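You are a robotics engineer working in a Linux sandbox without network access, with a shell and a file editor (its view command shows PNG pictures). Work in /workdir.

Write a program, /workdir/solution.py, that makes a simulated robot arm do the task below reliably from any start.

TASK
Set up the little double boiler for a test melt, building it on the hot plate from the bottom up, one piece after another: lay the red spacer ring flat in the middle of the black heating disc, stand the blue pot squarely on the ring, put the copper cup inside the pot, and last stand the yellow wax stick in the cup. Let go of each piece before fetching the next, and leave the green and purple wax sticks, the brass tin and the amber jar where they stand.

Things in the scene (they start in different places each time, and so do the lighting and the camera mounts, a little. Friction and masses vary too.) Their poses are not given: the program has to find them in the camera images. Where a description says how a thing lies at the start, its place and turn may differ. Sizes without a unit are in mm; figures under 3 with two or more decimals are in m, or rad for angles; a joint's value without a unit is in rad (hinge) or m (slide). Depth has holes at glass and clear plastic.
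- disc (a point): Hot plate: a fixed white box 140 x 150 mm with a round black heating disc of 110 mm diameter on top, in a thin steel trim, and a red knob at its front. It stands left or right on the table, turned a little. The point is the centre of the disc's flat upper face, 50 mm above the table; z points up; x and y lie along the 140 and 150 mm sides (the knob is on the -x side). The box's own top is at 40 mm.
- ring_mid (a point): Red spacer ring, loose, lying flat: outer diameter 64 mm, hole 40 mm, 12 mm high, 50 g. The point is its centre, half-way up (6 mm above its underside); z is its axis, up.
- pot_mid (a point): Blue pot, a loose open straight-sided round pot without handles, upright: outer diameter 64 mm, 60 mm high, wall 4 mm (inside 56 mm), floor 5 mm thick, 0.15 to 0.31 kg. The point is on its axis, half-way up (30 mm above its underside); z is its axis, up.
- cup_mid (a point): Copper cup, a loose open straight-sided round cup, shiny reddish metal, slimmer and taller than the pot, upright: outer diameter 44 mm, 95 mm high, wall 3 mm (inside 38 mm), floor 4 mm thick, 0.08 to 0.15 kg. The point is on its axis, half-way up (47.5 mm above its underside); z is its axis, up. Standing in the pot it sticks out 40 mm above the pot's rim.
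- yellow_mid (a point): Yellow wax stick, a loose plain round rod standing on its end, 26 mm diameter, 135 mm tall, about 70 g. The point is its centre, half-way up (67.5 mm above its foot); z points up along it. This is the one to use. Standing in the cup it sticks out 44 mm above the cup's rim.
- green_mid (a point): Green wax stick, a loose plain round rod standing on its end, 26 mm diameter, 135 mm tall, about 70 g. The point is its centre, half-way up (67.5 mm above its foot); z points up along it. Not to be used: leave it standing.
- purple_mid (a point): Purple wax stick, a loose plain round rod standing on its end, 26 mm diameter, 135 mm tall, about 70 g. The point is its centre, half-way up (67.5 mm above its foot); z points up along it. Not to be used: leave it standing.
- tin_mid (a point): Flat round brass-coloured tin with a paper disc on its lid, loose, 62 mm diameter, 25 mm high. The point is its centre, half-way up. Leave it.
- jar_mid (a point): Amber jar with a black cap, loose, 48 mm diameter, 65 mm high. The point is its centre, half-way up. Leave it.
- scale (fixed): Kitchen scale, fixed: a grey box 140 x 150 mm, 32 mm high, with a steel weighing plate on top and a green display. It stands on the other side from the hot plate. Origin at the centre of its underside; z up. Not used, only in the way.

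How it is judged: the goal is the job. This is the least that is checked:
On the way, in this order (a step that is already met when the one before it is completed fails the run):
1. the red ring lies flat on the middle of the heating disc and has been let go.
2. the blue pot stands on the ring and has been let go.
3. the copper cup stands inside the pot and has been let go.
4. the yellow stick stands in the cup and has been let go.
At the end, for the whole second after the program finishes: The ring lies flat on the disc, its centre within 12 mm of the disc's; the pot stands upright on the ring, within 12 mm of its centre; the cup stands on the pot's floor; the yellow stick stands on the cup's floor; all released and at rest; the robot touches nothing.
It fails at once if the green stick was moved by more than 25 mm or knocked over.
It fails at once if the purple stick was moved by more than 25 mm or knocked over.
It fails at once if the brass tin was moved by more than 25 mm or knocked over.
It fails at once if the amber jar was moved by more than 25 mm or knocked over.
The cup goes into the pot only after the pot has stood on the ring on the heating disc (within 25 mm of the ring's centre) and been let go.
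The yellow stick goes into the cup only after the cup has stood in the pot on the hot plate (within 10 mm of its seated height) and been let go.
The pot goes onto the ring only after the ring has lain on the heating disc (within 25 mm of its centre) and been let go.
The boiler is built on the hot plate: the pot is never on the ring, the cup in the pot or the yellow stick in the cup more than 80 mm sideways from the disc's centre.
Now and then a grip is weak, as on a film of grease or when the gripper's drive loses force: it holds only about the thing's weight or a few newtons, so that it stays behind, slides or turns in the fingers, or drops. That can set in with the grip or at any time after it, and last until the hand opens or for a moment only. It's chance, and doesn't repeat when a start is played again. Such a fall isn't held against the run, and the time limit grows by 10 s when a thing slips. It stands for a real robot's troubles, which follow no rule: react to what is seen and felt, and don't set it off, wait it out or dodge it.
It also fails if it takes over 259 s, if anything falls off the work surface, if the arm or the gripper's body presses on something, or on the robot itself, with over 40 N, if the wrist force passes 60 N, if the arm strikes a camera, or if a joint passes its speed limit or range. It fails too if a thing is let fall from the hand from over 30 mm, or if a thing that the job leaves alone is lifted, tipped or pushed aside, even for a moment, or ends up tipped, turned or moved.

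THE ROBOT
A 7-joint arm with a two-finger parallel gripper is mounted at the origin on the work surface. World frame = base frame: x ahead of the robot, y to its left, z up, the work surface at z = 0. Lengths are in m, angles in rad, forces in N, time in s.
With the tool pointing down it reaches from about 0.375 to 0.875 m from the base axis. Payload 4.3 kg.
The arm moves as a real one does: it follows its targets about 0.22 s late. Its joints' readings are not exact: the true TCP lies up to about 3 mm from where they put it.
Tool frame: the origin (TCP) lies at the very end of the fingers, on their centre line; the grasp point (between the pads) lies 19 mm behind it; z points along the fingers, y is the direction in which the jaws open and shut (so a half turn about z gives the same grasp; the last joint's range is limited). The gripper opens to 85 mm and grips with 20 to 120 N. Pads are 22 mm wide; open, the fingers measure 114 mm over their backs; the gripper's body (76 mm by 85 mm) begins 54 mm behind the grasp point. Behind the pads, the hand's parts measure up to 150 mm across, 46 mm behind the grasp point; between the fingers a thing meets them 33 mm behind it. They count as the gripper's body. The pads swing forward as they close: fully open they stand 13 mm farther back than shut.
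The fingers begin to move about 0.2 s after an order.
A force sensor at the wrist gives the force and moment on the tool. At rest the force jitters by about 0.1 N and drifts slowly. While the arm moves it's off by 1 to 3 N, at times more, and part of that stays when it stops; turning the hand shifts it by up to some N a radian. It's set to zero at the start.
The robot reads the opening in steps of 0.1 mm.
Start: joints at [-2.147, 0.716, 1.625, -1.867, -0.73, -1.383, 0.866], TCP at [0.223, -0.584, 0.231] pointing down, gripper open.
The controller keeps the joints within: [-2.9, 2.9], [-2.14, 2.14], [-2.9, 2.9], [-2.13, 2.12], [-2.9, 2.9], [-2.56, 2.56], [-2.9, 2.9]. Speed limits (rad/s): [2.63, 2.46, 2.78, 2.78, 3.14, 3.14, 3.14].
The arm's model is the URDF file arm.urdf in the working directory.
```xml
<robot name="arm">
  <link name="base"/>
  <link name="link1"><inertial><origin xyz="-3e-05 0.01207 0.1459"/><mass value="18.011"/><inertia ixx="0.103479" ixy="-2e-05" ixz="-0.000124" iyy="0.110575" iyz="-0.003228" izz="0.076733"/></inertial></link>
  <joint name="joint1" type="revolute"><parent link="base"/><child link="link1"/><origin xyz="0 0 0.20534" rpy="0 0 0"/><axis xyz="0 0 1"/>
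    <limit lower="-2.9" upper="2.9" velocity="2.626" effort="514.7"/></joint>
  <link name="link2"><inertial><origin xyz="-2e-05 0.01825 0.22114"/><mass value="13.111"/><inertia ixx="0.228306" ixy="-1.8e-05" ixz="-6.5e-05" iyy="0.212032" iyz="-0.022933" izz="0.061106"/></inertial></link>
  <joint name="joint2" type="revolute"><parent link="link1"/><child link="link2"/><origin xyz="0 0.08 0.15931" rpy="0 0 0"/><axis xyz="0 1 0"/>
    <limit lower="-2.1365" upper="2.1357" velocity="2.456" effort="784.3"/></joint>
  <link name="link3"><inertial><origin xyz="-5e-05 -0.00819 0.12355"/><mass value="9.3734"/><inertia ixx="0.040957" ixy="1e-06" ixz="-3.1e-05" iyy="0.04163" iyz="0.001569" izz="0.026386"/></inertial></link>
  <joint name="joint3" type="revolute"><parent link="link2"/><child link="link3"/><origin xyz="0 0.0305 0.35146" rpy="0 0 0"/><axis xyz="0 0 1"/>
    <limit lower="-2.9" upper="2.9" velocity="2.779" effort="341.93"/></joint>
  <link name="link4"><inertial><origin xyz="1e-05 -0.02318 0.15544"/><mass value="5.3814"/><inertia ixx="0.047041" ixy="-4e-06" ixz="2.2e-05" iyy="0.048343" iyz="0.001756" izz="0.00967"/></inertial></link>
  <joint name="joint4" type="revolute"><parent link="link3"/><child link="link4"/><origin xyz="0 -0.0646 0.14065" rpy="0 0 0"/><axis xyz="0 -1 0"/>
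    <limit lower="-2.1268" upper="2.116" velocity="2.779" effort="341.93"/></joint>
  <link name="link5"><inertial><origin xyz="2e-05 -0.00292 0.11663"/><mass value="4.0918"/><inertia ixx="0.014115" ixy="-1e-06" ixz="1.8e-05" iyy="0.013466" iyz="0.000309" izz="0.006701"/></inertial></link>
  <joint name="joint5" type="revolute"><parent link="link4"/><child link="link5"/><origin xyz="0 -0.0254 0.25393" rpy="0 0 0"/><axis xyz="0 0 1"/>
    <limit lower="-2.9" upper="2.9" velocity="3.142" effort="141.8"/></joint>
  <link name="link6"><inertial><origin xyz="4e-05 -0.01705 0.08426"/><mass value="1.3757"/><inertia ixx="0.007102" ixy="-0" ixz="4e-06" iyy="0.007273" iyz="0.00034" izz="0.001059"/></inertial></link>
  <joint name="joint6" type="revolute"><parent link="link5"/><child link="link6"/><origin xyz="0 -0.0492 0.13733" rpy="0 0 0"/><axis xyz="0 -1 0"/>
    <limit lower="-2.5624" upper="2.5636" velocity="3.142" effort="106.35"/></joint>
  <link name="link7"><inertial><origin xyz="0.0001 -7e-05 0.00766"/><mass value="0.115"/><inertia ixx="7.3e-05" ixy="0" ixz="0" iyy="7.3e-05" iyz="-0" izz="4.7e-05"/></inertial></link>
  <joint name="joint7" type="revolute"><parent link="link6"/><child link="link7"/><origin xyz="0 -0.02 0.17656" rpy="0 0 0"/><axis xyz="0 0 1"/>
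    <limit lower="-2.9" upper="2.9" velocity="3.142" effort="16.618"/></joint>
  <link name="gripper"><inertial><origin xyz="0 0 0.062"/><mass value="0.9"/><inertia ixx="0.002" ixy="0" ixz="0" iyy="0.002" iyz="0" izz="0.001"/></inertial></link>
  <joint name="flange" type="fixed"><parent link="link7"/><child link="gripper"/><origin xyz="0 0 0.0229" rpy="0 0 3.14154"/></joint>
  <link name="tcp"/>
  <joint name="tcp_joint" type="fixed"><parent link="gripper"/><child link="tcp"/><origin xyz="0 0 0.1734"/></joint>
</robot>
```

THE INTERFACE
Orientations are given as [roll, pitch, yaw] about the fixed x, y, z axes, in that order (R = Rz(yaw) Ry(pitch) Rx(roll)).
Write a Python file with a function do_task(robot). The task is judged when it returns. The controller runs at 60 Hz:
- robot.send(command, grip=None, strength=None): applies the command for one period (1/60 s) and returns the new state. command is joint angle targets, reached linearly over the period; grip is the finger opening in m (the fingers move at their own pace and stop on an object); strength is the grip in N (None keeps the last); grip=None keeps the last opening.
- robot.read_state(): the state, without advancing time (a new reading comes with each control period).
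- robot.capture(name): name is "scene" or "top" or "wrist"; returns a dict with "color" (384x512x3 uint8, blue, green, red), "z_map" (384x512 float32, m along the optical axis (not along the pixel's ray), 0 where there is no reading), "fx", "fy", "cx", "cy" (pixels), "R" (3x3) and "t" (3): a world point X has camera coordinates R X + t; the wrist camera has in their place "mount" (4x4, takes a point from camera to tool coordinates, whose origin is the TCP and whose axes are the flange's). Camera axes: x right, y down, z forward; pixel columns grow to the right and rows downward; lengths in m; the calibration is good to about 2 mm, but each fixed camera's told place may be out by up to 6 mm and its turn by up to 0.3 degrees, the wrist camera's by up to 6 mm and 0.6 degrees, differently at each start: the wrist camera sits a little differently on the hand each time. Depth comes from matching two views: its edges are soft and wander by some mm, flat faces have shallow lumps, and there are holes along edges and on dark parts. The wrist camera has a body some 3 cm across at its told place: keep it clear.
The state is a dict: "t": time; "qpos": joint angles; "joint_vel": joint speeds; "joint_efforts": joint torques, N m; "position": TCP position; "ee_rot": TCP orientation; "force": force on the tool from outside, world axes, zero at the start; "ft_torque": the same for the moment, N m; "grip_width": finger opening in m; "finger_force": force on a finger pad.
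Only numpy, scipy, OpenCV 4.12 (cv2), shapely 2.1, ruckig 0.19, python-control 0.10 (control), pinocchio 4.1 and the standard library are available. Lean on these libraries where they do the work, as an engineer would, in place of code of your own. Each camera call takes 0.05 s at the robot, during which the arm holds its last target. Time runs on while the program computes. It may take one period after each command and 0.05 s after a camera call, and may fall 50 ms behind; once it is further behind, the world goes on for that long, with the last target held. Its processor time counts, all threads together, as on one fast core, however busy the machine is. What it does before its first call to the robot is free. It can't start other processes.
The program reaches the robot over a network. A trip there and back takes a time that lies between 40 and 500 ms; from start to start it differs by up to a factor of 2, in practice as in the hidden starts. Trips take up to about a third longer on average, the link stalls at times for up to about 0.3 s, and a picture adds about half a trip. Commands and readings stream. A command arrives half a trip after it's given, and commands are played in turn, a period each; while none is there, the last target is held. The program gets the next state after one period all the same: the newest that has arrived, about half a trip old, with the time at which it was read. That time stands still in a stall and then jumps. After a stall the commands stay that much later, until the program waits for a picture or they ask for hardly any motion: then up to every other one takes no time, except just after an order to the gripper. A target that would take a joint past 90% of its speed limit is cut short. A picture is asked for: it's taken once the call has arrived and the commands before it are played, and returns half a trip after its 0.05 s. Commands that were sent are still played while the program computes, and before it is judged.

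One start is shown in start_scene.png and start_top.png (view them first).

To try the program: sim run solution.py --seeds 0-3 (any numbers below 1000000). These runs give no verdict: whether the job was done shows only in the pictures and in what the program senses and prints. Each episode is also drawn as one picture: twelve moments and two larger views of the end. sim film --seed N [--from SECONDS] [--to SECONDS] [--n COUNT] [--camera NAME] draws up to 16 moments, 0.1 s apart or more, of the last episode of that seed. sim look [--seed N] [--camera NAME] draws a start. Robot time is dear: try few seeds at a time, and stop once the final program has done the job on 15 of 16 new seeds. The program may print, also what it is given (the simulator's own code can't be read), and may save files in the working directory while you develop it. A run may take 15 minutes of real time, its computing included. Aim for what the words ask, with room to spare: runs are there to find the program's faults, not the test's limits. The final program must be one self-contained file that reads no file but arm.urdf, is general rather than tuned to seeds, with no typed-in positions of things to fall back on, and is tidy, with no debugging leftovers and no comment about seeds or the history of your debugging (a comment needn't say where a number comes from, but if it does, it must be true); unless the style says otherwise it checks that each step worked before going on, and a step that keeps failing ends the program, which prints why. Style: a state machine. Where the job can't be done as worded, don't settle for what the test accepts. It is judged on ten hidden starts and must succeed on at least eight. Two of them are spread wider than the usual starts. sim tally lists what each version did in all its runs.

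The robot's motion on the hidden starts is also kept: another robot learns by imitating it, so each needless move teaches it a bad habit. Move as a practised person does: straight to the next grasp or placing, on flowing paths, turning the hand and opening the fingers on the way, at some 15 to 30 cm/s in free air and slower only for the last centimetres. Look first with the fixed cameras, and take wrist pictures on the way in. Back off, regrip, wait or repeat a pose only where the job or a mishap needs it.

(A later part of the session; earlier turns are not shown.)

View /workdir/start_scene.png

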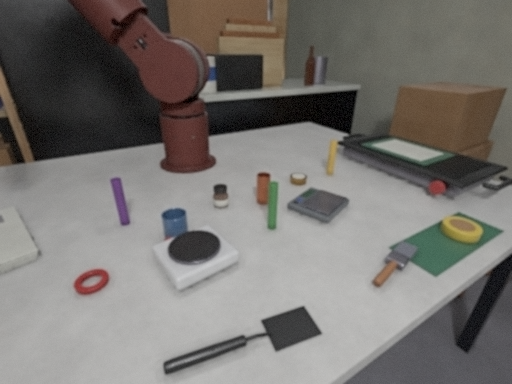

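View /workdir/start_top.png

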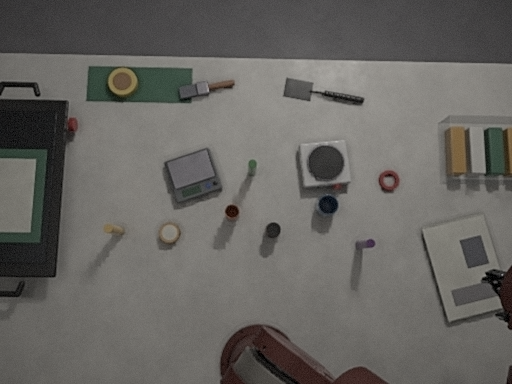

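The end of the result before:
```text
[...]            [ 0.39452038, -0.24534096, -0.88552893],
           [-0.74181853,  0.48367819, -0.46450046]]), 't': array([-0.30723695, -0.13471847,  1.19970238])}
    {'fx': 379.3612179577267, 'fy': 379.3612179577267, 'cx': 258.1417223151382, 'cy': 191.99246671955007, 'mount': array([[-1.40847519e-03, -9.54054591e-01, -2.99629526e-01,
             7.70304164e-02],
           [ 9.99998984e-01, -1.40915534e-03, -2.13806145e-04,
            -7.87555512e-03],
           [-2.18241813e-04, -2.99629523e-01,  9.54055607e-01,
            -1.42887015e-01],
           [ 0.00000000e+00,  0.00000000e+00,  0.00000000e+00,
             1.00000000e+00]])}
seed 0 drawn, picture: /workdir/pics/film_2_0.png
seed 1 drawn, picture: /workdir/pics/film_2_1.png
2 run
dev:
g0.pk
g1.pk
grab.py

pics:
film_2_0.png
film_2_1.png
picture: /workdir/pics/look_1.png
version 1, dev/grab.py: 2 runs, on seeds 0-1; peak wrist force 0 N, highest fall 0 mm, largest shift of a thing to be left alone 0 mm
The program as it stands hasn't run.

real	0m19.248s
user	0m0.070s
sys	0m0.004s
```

```bash
cd /workdir; cat > dev/v.py <<'E'
import pickle,cv2,numpy as np,sys
d=pickle.load(open(sys.argv[1],'rb'))
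rows=[]
for n in ['top','scene']:
    c=d[n][0]; z=c['z_map']; v,u=np.mgrid[:384,:512]
    P=np.stack([(u-c['cx'])/c['fx']*z,(v-c['cy'])/c['fy']*z,z],-1)
    W=(P-c['t'])@c['R']
    h=cv2.applyColorMap(np.clip((W[...,2]+.02)/.16*255,0,255).astype('u1'),cv2.COLORMAP_TURBO); h[z==0]=0
    sl=(slice(110,290),slice(80,440)) if n=='top' else (slice(130,310),slice(40,400))
    rows.append(np.hstack([cv2.resize(x[sl],None,fx=2.7,fy=2.7,interpolation=cv2.INTER_NEAREST) for x in (c['color'],h)]))
    m=(abs(W[...,2])<.015)&(z>0)&(W[...,0]>.2)&(W[...,0]<.8)&(abs(W[...,1])<.5)
    A=np.c_[W[m][:,:2],np.ones(m.sum())]; p=np.linalg.lstsq(A,W[m][:,2],rcond=None)[0]; print(n,p,np.std(A@p-W[m][:,2]))
    z2=d[n][1]['z_map'];print(np.std((z-z2)[m&(z2>0)]))
cv2.imwrite('dev/v.png',np.vstack(rows))
E
python3 dev/v.py dev/g1.pk;python3 dev/v.py dev/g0.pk
```

View /workdir/dev/v.png

View /workdir/pics/film_2_0.png

View /workdir/pics/look_1.png

```text
top [8.11330165e-05 1.03314661e-03 2.35443369e-03] 0.0038163688425590734
0.0048179077
scene [-0.00394179  0.00379154  0.00765196] 0.0016299766170654849
0.0024612814
top [-0.00283475  0.0047877  -0.00033657] 0.004150988040057732
0.0049036257
scene [ 0.00042931  0.00320775 -0.00412715] 0.0025790040922945272
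0.0025333108
```

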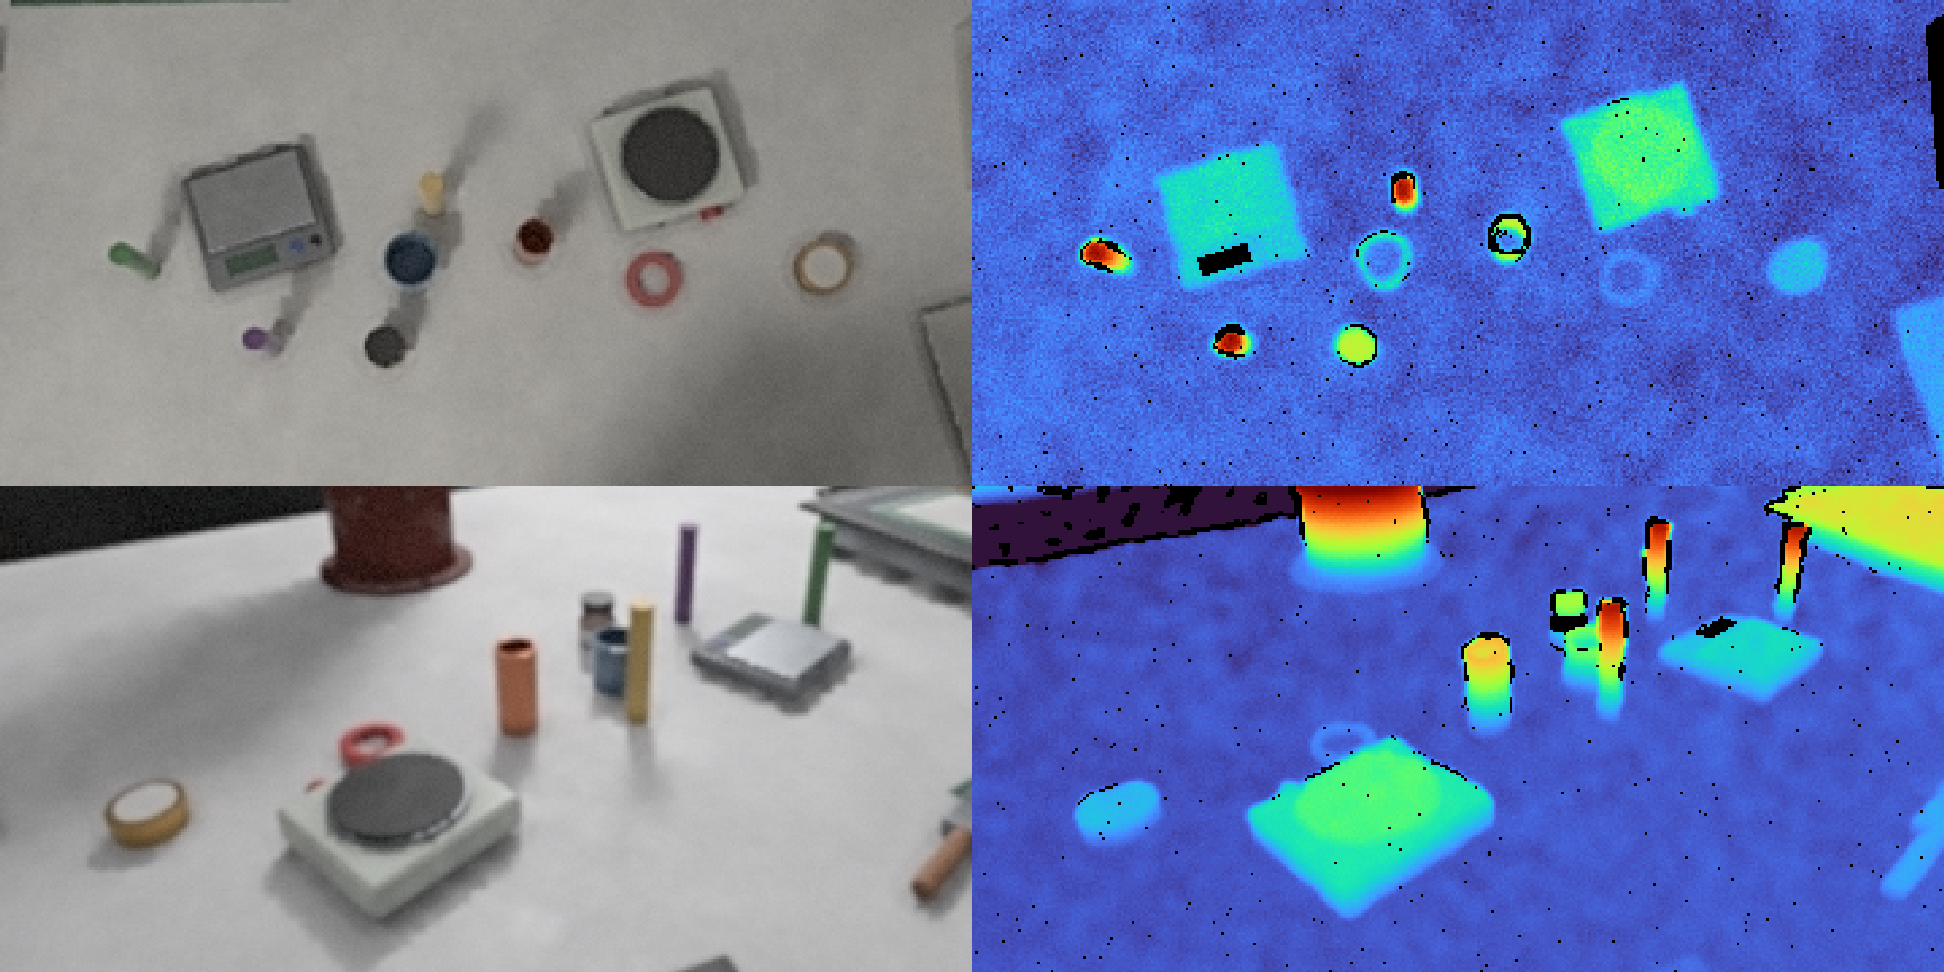

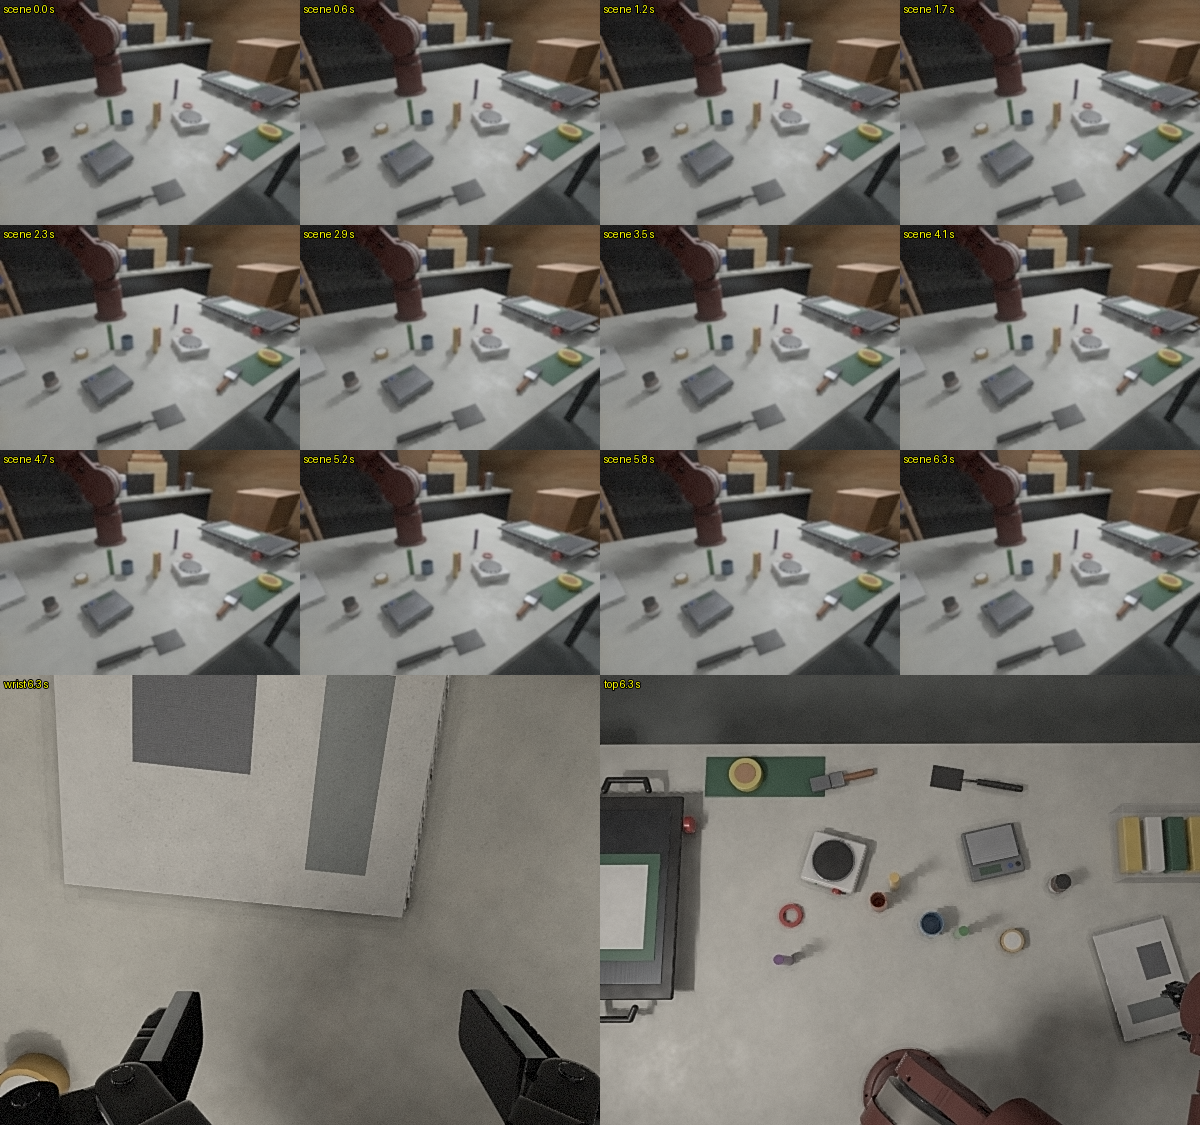

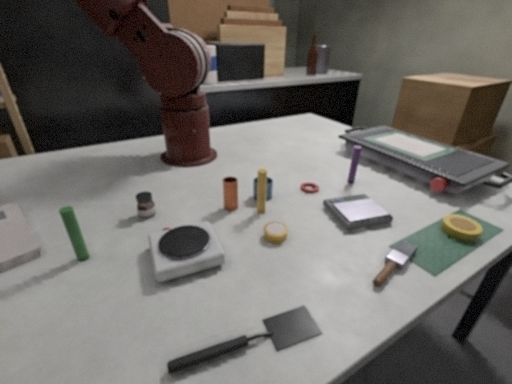

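```bash
cd /workdir; cat > dev/core.py <<'E'
import numpy as np, pinocchio as pin, cv2, pickle, os
from scipy.spatial.transform import Rotation as Ro
M=pin.buildModelFromUrdf('/workdir/arm.urdf'); D=M.createData(); F=M.getFrameId('tcp')
def fk(q):
    pin.framesForwardKinematics(M,D,np.asarray(q)); return D.oMf[F].homogeneous.copy()
def rot(yaw,tilt): return Ro.from_euler('ZXY',[yaw,np.pi,tilt]).as_matrix()
def ik(p,q,q3,n=3):
    q=q.copy(); q[2]=q3; R=rot(p[3],p[4]); fr=[0,1,3,4,5,6]
    for _ in range(n):
        T=fk(q); e=np.r_[p[:3]-T[:3,3],pin.log3(R@T[:3,:3].T)]
        J=pin.computeFrameJacobian(M,D,q,F,pin.LOCAL_WORLD_ALIGNED)[:,fr]
        q[fr]+=J.T@np.linalg.solve(J@J.T+1e-6*np.eye(6),e)
    return q
def cloud(c,R=None,t=None):
    z=c['z_map']; v,u=np.mgrid[:384,:512]
    P=np.stack([(u-c['cx'])/c['fx']*z,(v-c['cy'])/c['fy']*z,z],-1)
    if R is None: return (P-c['t'])@c['R']
    return P@R.T+t
E
cat > dev/cal.py <<'E'
import sys; sys.path.insert(0,'/workdir/dev')
from core import *
def do_task(robot):
    s=robot.read_state(); q=s['qpos'].copy(); p=np.r_[s['position'],s['ee_rot'][2],0]; log=[]; caps=[]
    def cap(n):
        c=robot.capture(n); c['name']=n; c['s']=robot.read_state(); c['q']=q.copy(); caps.append(c); return c
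    def go(p1,T,grip=None,q3=0):
        nonlocal q,p
        q30=q[2]; p1=np.array(p1)
        for u in np.r_[np.linspace(0,1,int(T*60)),np.ones(30)]:
            b=u**3*(10-15*u+6*u*u); q=ik(p+(p1-p)*b,q,q30+(q3-q30)*b); log.append((q.copy(),robot.send(q,grip)))
        p=p1
    c=cap('top'); cap('scene'); cap('wrist')
    W=cloud(c); col=cv2.GaussianBlur(c['color'].astype('f4'),(0,0),1); b,g,r=col.transpose(2,0,1)
    m=((r>1.45*g)&(r>50)&(abs(W[...,2])<.022)&(abs(W[...,1])<.5)&(W[...,0]>.3)&(W[...,0]<.8)).astype('u1')
    n,l,st,_=cv2.connectedComponentsWithStats(m); xy=W[l==1+st[1:,4].argmax()].mean(0)[:2]; print(xy)
    az=np.arctan2(xy[1],xy[0])
    go([*xy,.23,az,0],3.5); print(q); cap('wrist')
    y0=az-(0-q[6])*1  # yaw with the last joint at zero
    for k,dy in enumerate([-2.3,-.8,.8,2.3]):
        go([*xy,.17,y0+dy,0],2.5 if k==0 else 1.5); print(q); cap('wrist')
    for w in (.064,.044,.026):
        go(p,.5,w); cap('wrist')
    i=0
    while os.path.exists(f'/workdir/dev/c{i}.pk'): i+=1
    pickle.dump((caps,log),open(f'/workdir/dev/c{i}.pk','wb')); print(i)
E
python3 - <<'E'
import sys; sys.path.insert(0,'dev')
from core import *
q=np.array([-2.147, 0.716, 1.625, -1.867, -0.73, -1.383, 0.866]); p=np.array([.223,-.584,.231,-1.206,0]); print(fk(q),rot(-1.206,0))
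for p1 in ([.5,0,.2,0,0],[.4,.0,0,0,0],[.38,.1,0,0,0],[.7,.4,.3,.5,0],[.5,-.4,0,-.7,0]):
  qq=q.copy()
  for b in np.linspace(0,1,100): qq=ik(p+(np.array(p1)-p)*b,qq,1.625*(1-b))
  print(qq.round(2))
E
```

```text
[[ 3.57505277e-01 -9.33910949e-01  5.62539654e-04  2.23512602e-01]
 [-9.33911111e-01 -3.57505286e-01  8.77116697e-05 -5.83700373e-01]
 [ 1.19196011e-04 -5.56719418e-04 -9.99999838e-01  2.31197396e-01]
 [ 0.00000000e+00  0.00000000e+00  0.00000000e+00  1.00000000e+00]] [[ 3.56759031e-01 -9.34196443e-01 -1.14406068e-16]
 [-9.34196443e-01 -3.56759031e-01 -4.36903805e-17]
 [ 0.00000000e+00  1.22464680e-16 -1.00000000e+00]]
[ 0.1   0.4   0.   -1.85  0.   -0.89  0.1 ]
[ 0.12  0.66  0.   -2.24 -0.   -0.24  0.12]
[ 0.38  0.66  0.   -2.25 -0.   -0.23  0.38]
[ 0.58  1.01  0.   -0.45 -0.   -1.69  0.08]
[-0.6   0.9   0.   -1.54 -0.   -0.7   0.1 ]
```

```bash
cd /workdir; python3 - <<'E'
import sys; sys.path.insert(0,'dev')
from core import *
lim=np.array([2.9,2.14,2.9,2.12,2.9,2.56,9])
for q3 in (-1.6,-.8,0,.4,.8,1.2,1.625,2.0,2.4):
  for z in (0,.1,.2,.3):
    q=np.array([-2.147, 0.716, 1.625, -1.867, -0.73, -1.383, 0.866]); p=np.array([.223,-.584,.231,-1.206,0]); p1=np.array([.6,0,z,0,0])
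    for b in np.linspace(0,1,100): q=ik(p+(p1-p)*b,q,1.625+(q3-1.625)*b)
    q0=q.copy(); out=[]; qs=[]
    for d in (-.005,.005):
      q=q0.copy(); r=.6
      while 1:
        qn=ik(np.array([r+d,0,z,0,0]),q,q3,10)
        if (abs(qn)>lim).any() or np.linalg.norm(fk(qn)[:3,3]-[r+d,0,z])>1e-4: break
        r+=d;q=qn
      out.append(round(r,3)); qs.append(q.round(2))
    print(q3,z,out,q0.round(2),*qs)
E
```

```text
-1.6 0 [0.31, 0.905] [ 0.49  1.73 -1.6  -1.32  1.73 -1.56 -0.83] [ 0.65  1.88 -1.6  -2.11  1.82 -1.75 -1.43] [-0.17  1.66 -1.6   0.28  1.57 -1.48  0.11]
-1.6 0.1 [0.295, 0.895] [ 0.49  1.56 -1.6  -1.3   1.57 -1.6  -0.81] [ 0.68  1.54 -1.6  -2.11  1.53 -1.58 -1.43] [-0.13  1.55 -1.6   0.19  1.6  -1.59  0.06]
-1.6 0.2 [0.25, 0.88] [ 0.48  1.4  -1.6  -1.23  1.41 -1.66 -0.75] [ 0.85  1.16 -1.6  -2.11  1.2  -1.38 -1.23] [-0.17  1.43 -1.6   0.27  1.64 -1.7   0.1 ]
-1.6 0.3 [0.21, 0.85] [ 0.46  1.25 -1.6  -1.11  1.29 -1.74 -0.68] [ 1.46  0.6  -1.6  -2.07  0.66 -1.18 -0.44] [-0.18  1.31 -1.6   0.28  1.67 -1.81  0.1 ]
-0.8 0 [0.32, 0.89] [ 0.45  1.21 -0.8  -1.39  0.96 -0.96 -0.59] [ 0.59  1.02 -0.8  -2.12  1.35 -0.68 -1.19] [ 0.    1.66 -0.8   0.07  0.8  -1.54  0.05]
-0.8 0.1 [0.325, 0.885] [ 0.46  1.05 -0.8  -1.38  0.8  -1.05 -0.48] [ 0.69  0.72 -0.8  -2.11  0.85 -0.68 -0.7 ] [-0.01  1.56 -0.8   0.11  0.8  -1.66  0.07]
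-0.8 0.2 [0.305, 0.87] [ 0.47  0.91 -0.8  -1.32  0.65 -1.19 -0.38] [ 0.84  0.37 -0.8  -2.12  0.37 -0.8  -0.19] [-0.05  1.48 -0.8   0.22  0.83 -1.82  0.12]
-0.8 0.3 [0.26, 0.84] [ 0.46  0.8  -0.8  -1.2   0.55 -1.36 -0.3 ] [ 1.21 -0.1  -0.8  -2.11 -0.08 -1.11  0.45] [-0.05  1.36 -0.8   0.24  0.85 -1.94  0.13]
0 0 [0.445, 0.88] [ 0.08  0.85  0.   -1.67 -0.   -0.63  0.08] [ 0.11  0.69  0.   -2.12 -0.   -0.33  0.11] [ 0.06  1.47  0.   -0.21 -0.   -1.46  0.06]
0 0.1 [0.435, 0.875] [ 0.08  0.69  0.   -1.64 -0.   -0.81  0.08] [ 0.11  0.47  0.   -2.11 -0.   -0.56  0.11] [ 0.06  1.37  0.   -0.17 -0.   -1.6   0.06]
0 0.2 [0.395, 0.855] [ 0.08  0.57  0.   -1.56  0.   -1.02  0.08] [ 0.12  0.23  0.   -2.11 -0.   -0.8   0.12] [ 0.06  1.24  0.   -0.21 -0.   -1.69  0.06]
0 0.3 [0.32, 0.825] [ 0.08  0.48  0.   -1.42  0.   -1.24  0.08] [ 0.15 -0.06  0.   -2.12 -0.   -1.08  0.15] [ 0.06  1.13  0.   -0.19 -0.   -1.82  0.06]
0.4 0 [0.515, 0.885] [-0.2   0.78  0.4  -1.85 -0.49 -0.62  0.5 ] [-0.22  0.68  0.4  -2.11 -0.59 -0.46  0.64] [-0.01  1.39  0.4  -0.31 -0.4  -1.46  0.11]
0.4 0.1 [0.485, 0.88] [-0.2   0.62  0.4  -1.79 -0.32 -0.8   0.36] [-0.21  0.46  0.4  -2.12 -0.3  -0.62  0.4 ] [ 0.    1.31  0.4  -0.25 -0.39 -1.6   0.1 ]
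0.4 0.2 [0.44, 0.86] [-0.2   0.49  0.4  -1.69 -0.22 -1.01  0.28] [-0.22  0.22  0.4  -2.11 -0.11 -0.83  0.25] [-0.01  1.16  0.4  -0.31 -0.37 -1.69  0.11]
0.4 0.3 [0.365, 0.83] [-0.2   0.4   0.4  -1.54 -0.16 -1.23  0.23] [-0.26 -0.06  0.4  -2.12  0.02 -1.08  0.13] [-0.    1.05  0.4  -0.29 -0.36 -1.82  0.11]
0.8 0 [0.56, 0.89] [-0.5   0.8   0.8  -1.99 -0.87 -0.74  0.84] [-0.52  0.75  0.8  -2.11 -0.91 -0.67  0.91] [-0.13  1.33  0.8  -0.49 -0.78 -1.46  0.22]
0.8 0.1 [0.535, 0.885] [-0.49  0.61  0.8  -1.92 -0.58 -0.85  0.62] [-0.51  0.51  0.8  -2.11 -0.55 -0.74  0.65] [-0.12  1.23  0.8  -0.45 -0.74 -1.58  0.2 ]
0.8 0.2 [0.485, 0.87] [-0.49  0.47  0.8  -1.81 -0.39 -1.03  0.46] [-0.54  0.25  0.8  -2.11 -0.23 -0.87  0.4 ] [-0.08  1.16  0.8  -0.32 -0.73 -1.75  0.15]
0.8 0.3 [0.405, 0.84] [-0.49  0.36  0.8  -1.66 -0.27 -1.24  0.37] [-0.63 -0.06  0.8  -2.11  0.05 -1.07  0.14] [-0.07  1.05  0.8  -0.28 -0.71 -1.88  0.14]
1.2 0 [0.59, 0.9] [-0.76  0.95  1.2  -2.08 -1.12 -1.    1.06] [-0.77  0.93  1.2  -2.11 -1.12 -0.98  1.08] [-0.22  1.38  1.2  -0.52 -1.16 -1.56  0.26]
1.2 0.1 [0.57, 0.895] [-0.75  0.7   1.2  -2.02 -0.8  -1.    0.86] [-0.77  0.65  1.2  -2.11 -0.78 -0.93  0.88] [-0.2   1.27  1.2  -0.46 -1.11 -1.68  0.23]
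1.2 0.2 [0.52, 0.875] [-0.76  0.52  1.2  -1.91 -0.54 -1.1   0.66] [-0.82  0.33  1.2  -2.11 -0.38 -0.94  0.6 ] [-0.23  1.14  1.2  -0.53 -1.04 -1.77  0.27]
1.2 0.3 [0.435, 0.845] [-0.77  0.38  1.2  -1.75 -0.37 -1.27  0.52] [-0.98 -0.09  1.2  -2.11  0.1  -1.07  0.17] [-0.24  1.01  1.2  -0.52 -0.98 -1.88  0.27]
1.625 0 [0.6, 0.905] [-0.94  1.3   1.62 -2.12 -1.31 -1.47  1.18] [-0.94  1.3   1.62 -2.12 -1.31 -1.47  1.18] [-0.28  1.47  1.62 -0.52 -1.57 -1.69  0.24]
1.625 0.1 [0.59, 0.9] [-0.95  0.98  1.62 -2.08 -1.02 -1.33  1.09] [-0.96  0.96  1.62 -2.11 -1.01 -1.31  1.1 ] [-0.26  1.35  1.62 -0.47 -1.52 -1.79  0.22]
1.625 0.2 [0.55, 0.88] [-0.97  0.71  1.62 -1.98 -0.75 -1.3   0.92] [-1.04  0.56  1.62 -2.11 -0.62 -1.14  0.88] [-0.31  1.22  1.62 -0.57 -1.42 -1.89  0.29]
1.625 0.3 [0.45, 0.85] [-1.    0.52  1.62 -1.82 -0.53 -1.38  0.74] [-1.47 -0.31  1.62 -2.08  0.36 -1.07 -0.02] [-0.33  1.09  1.62 -0.58 -1.33 -1.99  0.32]
2.0 0 [0.6, 0.905] [-0.94  1.74  2.   -2.12 -1.49 -2.02  1.16] [-0.94  1.74  2.   -2.12 -1.49 -2.02  1.16] [-0.26  1.54  2.   -0.43 -1.96 -1.77  0.13]
2.0 0.1 [0.595, 0.895] [-0.97  1.4   2.   -2.1  -1.2  -1.84  1.21] [-0.98  1.39  2.   -2.11 -1.19 -1.83  1.22] [-0.32  1.45  2.   -0.58 -1.87 -1.91  0.23]
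2.0 0.2 [0.56, 0.88] [-1.01  1.09  2.   -2.01 -0.96 -1.71  1.15] [-1.09  0.98  2.   -2.12 -0.86 -1.58  1.17] [-0.31  1.32  2.   -0.53 -1.82 -2.    0.22]
2.0 0.3 [0.495, 0.85] [-1.06  0.84  2.   -1.86 -0.75 -1.68  1.02] [-1.47  0.16  2.   -2.08 -0.16 -1.14  0.6 ] [-0.34  1.19  2.   -0.57 -1.72 -2.12  0.27]
2.4 0 [0.585, 0.9] [-0.77  2.11  2.4  -2.07 -1.83 -2.5   0.92] [-0.79  2.12  2.4  -2.12 -1.77 -2.51  0.98] [-0.21  1.59  2.4  -0.3  -2.38 -1.77 -0.01]
2.4 0.1 [0.585, 0.89] [-0.82  1.83  2.4  -2.07 -1.4  -2.42  1.2 ] [-0.85  1.82  2.4  -2.11 -1.34 -2.4   1.26] [-0.26  1.53  2.4  -0.48 -2.33 -1.96  0.08]
2.4 0.2 [0.555, 0.875] [-0.87  1.56  2.4  -1.99 -1.14 -2.3   1.29] [-0.95  1.49  2.4  -2.12 -0.98 -2.2   1.4 ] [-0.25  1.39  2.4  -0.41 -2.3  -2.04  0.06]
2.4 0.3 [0.5, 0.845] [-0.9   1.31  2.4  -1.85 -0.97 -2.23  1.27] [-1.16  1.04  2.4  -2.11 -0.65 -1.86  1.33] [-0.27  1.27  2.4  -0.44 -2.24 -2.17  0.09]
```

```bash
cd /workdir; python3 - <<'E'
s=open('dev/cal.py').read()
s=s.replace("q3=0):","q3=-.6):").replace("q=ik(p+(p1-p)*b,q,","pp=p+(p1-p)*b; pp[:2]*=(np.hypot(*p[:2])*(1-b)+b*np.hypot(*p1[:2]))/np.hypot(*pp[:2]); q=ik(pp,q,").replace("az,0],3.5)","az,0],4.5)")
s=s.replace("y0=az-(0-q[6])*1","y0=az+q[6]").replace("[*xy,.17,","[*xy,.165,")
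open('dev/cal.py','w').write(s)
import sys; sys.path.insert(0,'dev')
from core import *
q=np.array([-2.147, 0.716, 1.625, -1.867, -0.73, -1.383, 0.866]); print(ik(np.array([.223,-.584,.231,-1.106,0]),q,1.625)-q)
E
sim run dev/cal.py --seeds 2-4
```

```text
[-3.48332891e-04  8.06026207e-04  0.00000000e+00  9.19486201e-05
 -1.06051272e-03 -7.59051044e-04 -9.94122186e-02]
seed 2: ran (28.39 s, 0.05 s of it while the program computed)
  peaks (forces smoothed over 0.04 s; joint_speed as a share of its limit): {'wrist_N': 0.22, 'joint_speed': 0.58}
  printed:
    [ 0.62402878 -0.36088445]
    [-0.24502263  0.98435283 -0.6        -0.90106157  0.50013316 -1.37413242
     -0.18895192]
    [-0.23382003  1.04234816 -0.6        -0.97085767  0.53725479 -1.26230596
      2.2684143 ]
    [-0.23382003  1.04234816 -0.6        -0.97085767  0.53725479 -1.26230596
      0.7684143 ]
    [-0.23382003  1.04234816 -0.6        -0.97085767  0.53725479 -1.26230596
     -0.8315857 ]
    [-0.23382003  1.04234816 -0.6        -0.97085767  0.53725479 -1.26230596
     -2.3315857 ]
    2
seed 3: ran (28.32 s)
  peaks (forces smoothed over 0.04 s; joint_speed as a share of its limit): {'wrist_N': 0.8, 'joint_speed': 0.63}
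  printed:
    [0.38944968 0.20590523]
    [ 1.03756809  0.47942153 -0.6        -1.79321552  0.32172132 -0.96788567
     -0.18107812]
    [ 1.01780229  0.59439305 -0.6        -1.84918773  0.44119734 -0.83378983
      2.18960668]
    [ 1.01780229  0.59439305 -0.6        -1.84918773  0.44119734 -0.83378983
      0.68960668]
    [ 1.01780229  0.59439305 -0.6        -1.84918773  0.44119734 -0.83378983
     -0.91039332]
    [ 1.01780229  0.59439305 -0.6        -1.84918773  0.44119734 -0.83378983
     -2.41039332]
    1
seed 4: ran (27.31 s, 0.11 s of it while the program computed)
  peaks (forces smoothed over 0.04 s; joint_speed as a share of its limit): {'wrist_N': 0.26, 'joint_speed': 0.6}
  printed:
    [ 0.42161894 -0.33749894]
    [-0.21915367  0.66032165 -0.6        -1.51843645  0.40173796 -1.08805564
     -0.23416953]
    [-0.22457753  0.7504979  -0.6        -1.57471384  0.48590595 -0.96946338
      2.23041058]
    [-0.22457753  0.7504979  -0.6        -1.57471384  0.48590595 -0.96946338
      0.73041058]
    [-0.22457753  0.7504979  -0.6        -1.57471384  0.48590595 -0.96946338
     -0.86958942]
    [-0.22457753  0.7504979  -0.6        -1.57471384  0.48590595 -0.96946338
     -2.36958942]
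    0
seed 2 drawn, picture: /workdir/pics/film_5_2.png
seed 3 drawn, picture: /workdir/pics/film_5_3.png
seed 4 drawn, picture: /workdir/pics/film_5_4.png
3 run
```

```bash
cd /workdir; cat > dev/v2.py <<'E'
from core import *
rows=[]
for i,ks in ((0,(2,3,5,8)),(1,(2,4,6,10)),(2,(2,4,7,9))):
    caps,log=pickle.load(open(f'dev/c{i}.pk','rb')); a=[];b=[]
    for k in ks:
        c=caps[k]; T=fk(c['s']['qpos'])@c['mount']; W=cloud(c,T[:3,:3],T[:3,3]); z=c['z_map']
        h=cv2.applyColorMap(np.clip((W[...,2]+.01)/.06*255,0,255).astype('u1'),cv2.COLORMAP_TURBO); h[z==0]=0
        a.append(c['color']); b.append(h)
    rows+=[np.hstack(a)]+([np.hstack(b)] if i==1 else [])
    print([ (round(c['s']['t'],2),c['s']['grip_width'],np.round((fk(c['s']['qpos'])-fk(c['q']))[:3,3]*1e3,2)) for c in caps])
cv2.imwrite('dev/v.png',np.vstack(rows))
for k in range(0,310,10):
    q,s=log[k]; print(k,round(s['t'],3),fk(q)[:3,3].round(4),s['position'].round(4),s['force'].round(2))
E
python3 dev/v2.py
```

View /workdir/dev/v.png

```text
[(0.51, 0.085455, array([-0.06, -0.09,  0.29])), (1.23, 0.085455, array([-0.06, -0.09,  0.29])), (2.0, 0.085455, array([-0.06, -0.09,  0.29])), (7.82, 0.085455, array([ 0.  , -0.02, -0.  ])), (11.73, 0.085455, array([-0.01,  0.07,  0.08])), (14.46, 0.085455, array([-0.26,  0.14, -0.26])), (17.29, 0.085455, array([-0.26,  0.13, -0.27])), (20.18, 0.085455, array([-0.25,  0.14, -0.26])), (21.93, 0.06399, array([-0.14,  0.1 ,  0.03])), (23.74, 0.04401, array([-0.14,  0.11,  0.03])), (25.68, 0.026055000000000002, array([-0.13,  0.11,  0.03]))]
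[(0.62, 0.085455, array([-0.06, -0.09,  0.29])), (1.43, 0.085455, array([-0.06, -0.09,  0.29])), (2.31, 0.085455, array([-0.05, -0.09,  0.29])), (8.18, 0.085455, array([ 0.01, -0.07, -0.04])), (12.12, 0.085455, array([-0.19, -0.05,  0.01])), (14.93, 0.085455, array([-0.24, -0.17, -0.21])), (17.97, 0.085455, array([-0.24, -0.17, -0.22])), (20.9, 0.085455, array([-0.04, -0.33,  0.01])), (22.95, 0.06399, array([ 0.1 , -0.6 ,  0.12])), (24.83, 0.04401, array([ 0.1 , -0.6 ,  0.12])), (26.72, 0.026055000000000002, array([ 0.1 , -0.61,  0.12]))]
[(0.62, 0.085455, array([-0.07, -0.09,  0.29])), (1.51, 0.085455, array([-0.07, -0.09,  0.29])), (2.38, 0.085455, array([-0.06, -0.09,  0.29])), (8.31, 0.085455, array([0.  , 0.  , 0.01])), (12.27, 0.085455, array([0.04, 0.04, 0.1 ])), (15.28, 0.085455, array([-0.02,  0.02, -0.22])), (18.17, 0.085455, array([-0.45,  0.11, -0.48])), (21.04, 0.085455, array([-0.45,  0.11, -0.47])), (22.86, 0.06399, array([ 0.28, -0.07,  0.34])), (24.89, 0.04401, array([ 0.28, -0.06,  0.33])), (26.79, 0.026055000000000002, array([ 0.28, -0.06,  0.33]))]
0 2.392 [ 0.2229 -0.5837  0.2309] [ 0.2228 -0.5838  0.2312] [ 0.12  0.02 -0.03]
10 2.558 [ 0.2231 -0.5836  0.2309] [ 0.2228 -0.5838  0.2312] [ 0.1  -0.08  0.09]
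20 2.733 [ 0.2246 -0.5834  0.2309] [ 0.2228 -0.5838  0.2312] [ 0.07 -0.01 -0.07]
30 2.892 [ 0.2282 -0.5828  0.2309] [ 0.2228 -0.5838  0.2312] [-0.07 -0.02 -0.05]
40 3.058 [ 0.2348 -0.5817  0.2309] [ 0.2228 -0.5838  0.2312] [-0.04 -0.05  0.16]
50 3.1 [ 0.2448 -0.5798  0.2309] [ 0.2228 -0.5838  0.2312] [-0.02  0.03 -0.06]
60 3.267 [ 0.2585 -0.5769  0.2308] [ 0.2228 -0.5838  0.2312] [-0.01 -0.03  0.09]
70 3.575 [ 0.2759 -0.5728  0.2308] [ 0.2232 -0.5839  0.2308] [ 0.15 -0.12  0.29]
80 3.742 [ 0.2969 -0.5671  0.2308] [ 0.2265 -0.5817  0.2297] [-0.14 -0.21 -0.14]
90 3.917 [ 0.321  -0.5596  0.2307] [ 0.2339 -0.5815  0.2304] [-0.21  0.04  0.25]
100 4.092 [ 0.3478 -0.55    0.2307] [ 0.2439 -0.5798  0.2306] [ 0.17 -0.42 -0.03]
110 4.258 [ 0.3765 -0.5382  0.2306] [ 0.257  -0.5769  0.2306] [ 0.48 -0.23  0.03]
120 4.317 [ 0.4062 -0.5243  0.2305] [ 0.2624 -0.5757  0.2305] [-0.02 -0.03  0.14]
130 4.483 [ 0.436  -0.5085  0.2305] [ 0.2802 -0.5712  0.2305] [-0.64  0.13  0.35]
140 4.725 [ 0.465  -0.4914  0.2304] [ 0.3122 -0.5619  0.2305] [ 0.24 -0.25  0.23]
150 4.875 [ 0.4924 -0.4734  0.2304] [ 0.3353 -0.554   0.2306] [ 0.36 -0.43  0.13]
160 5.067 [ 0.5178 -0.4553  0.2303] [ 0.3672 -0.5415  0.2306] [-0.2  -0.24 -0.41]
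170 5.217 [ 0.5405 -0.4377  0.2302] [ 0.3934 -0.5302  0.2324] [ 0.24 -0.25 -0.78]
180 5.308 [ 0.5604 -0.4212  0.2302] [ 0.4086 -0.5233  0.2339] [-0.18  0.17 -0.83]
190 5.575 [ 0.5774 -0.4063  0.2301] [ 0.4534 -0.499   0.2339] [-0.61  0.52  0.14]
200 5.708 [ 0.5914 -0.3933  0.2301] [ 0.4773 -0.4863  0.2339] [ 0.96 -0.49  0.15]
210 5.875 [ 0.6026 -0.3825  0.2301] [ 0.5039 -0.4682  0.2339] [ 0.3  -0.83  0.19]
220 6.083 [ 0.6111 -0.3741  0.23  ] [ 0.5339 -0.446   0.2339] [-0.49 -0.15  0.09]
230 6.242 [ 0.6172 -0.368   0.23  ] [ 0.5539 -0.43    0.234 ] [-0.16 -0.34 -0.09]
240 6.425 [ 0.621 -0.364  0.23 ] [ 0.5739 -0.413   0.2341] [ 0.19 -0.23 -0.14]
250 6.592 [ 0.6231 -0.3618  0.23  ] [ 0.5891 -0.3994  0.2343] [ 0.08 -0.21 -0.24]
260 6.758 [ 0.6239 -0.361   0.23  ] [ 0.6015 -0.3879  0.2345] [ 0.72  0.04 -0.07]
270 6.917 [ 0.624  -0.3609  0.23  ] [ 0.6107 -0.3791  0.2346] [ 0.05 -0.11  0.45]
280 7.083 [ 0.624  -0.3609  0.23  ] [ 0.6178 -0.3719  0.2347] [0.03 0.06 0.19]
290 7.258 [ 0.624  -0.3609  0.23  ] [ 0.621  -0.3659  0.2324] [-0.11 -0.13  0.11]
300 8.317 [ 0.624  -0.3609  0.23  ] [ 0.624  -0.3609  0.23  ] [ 0.02 -0.07 -0.03]
```

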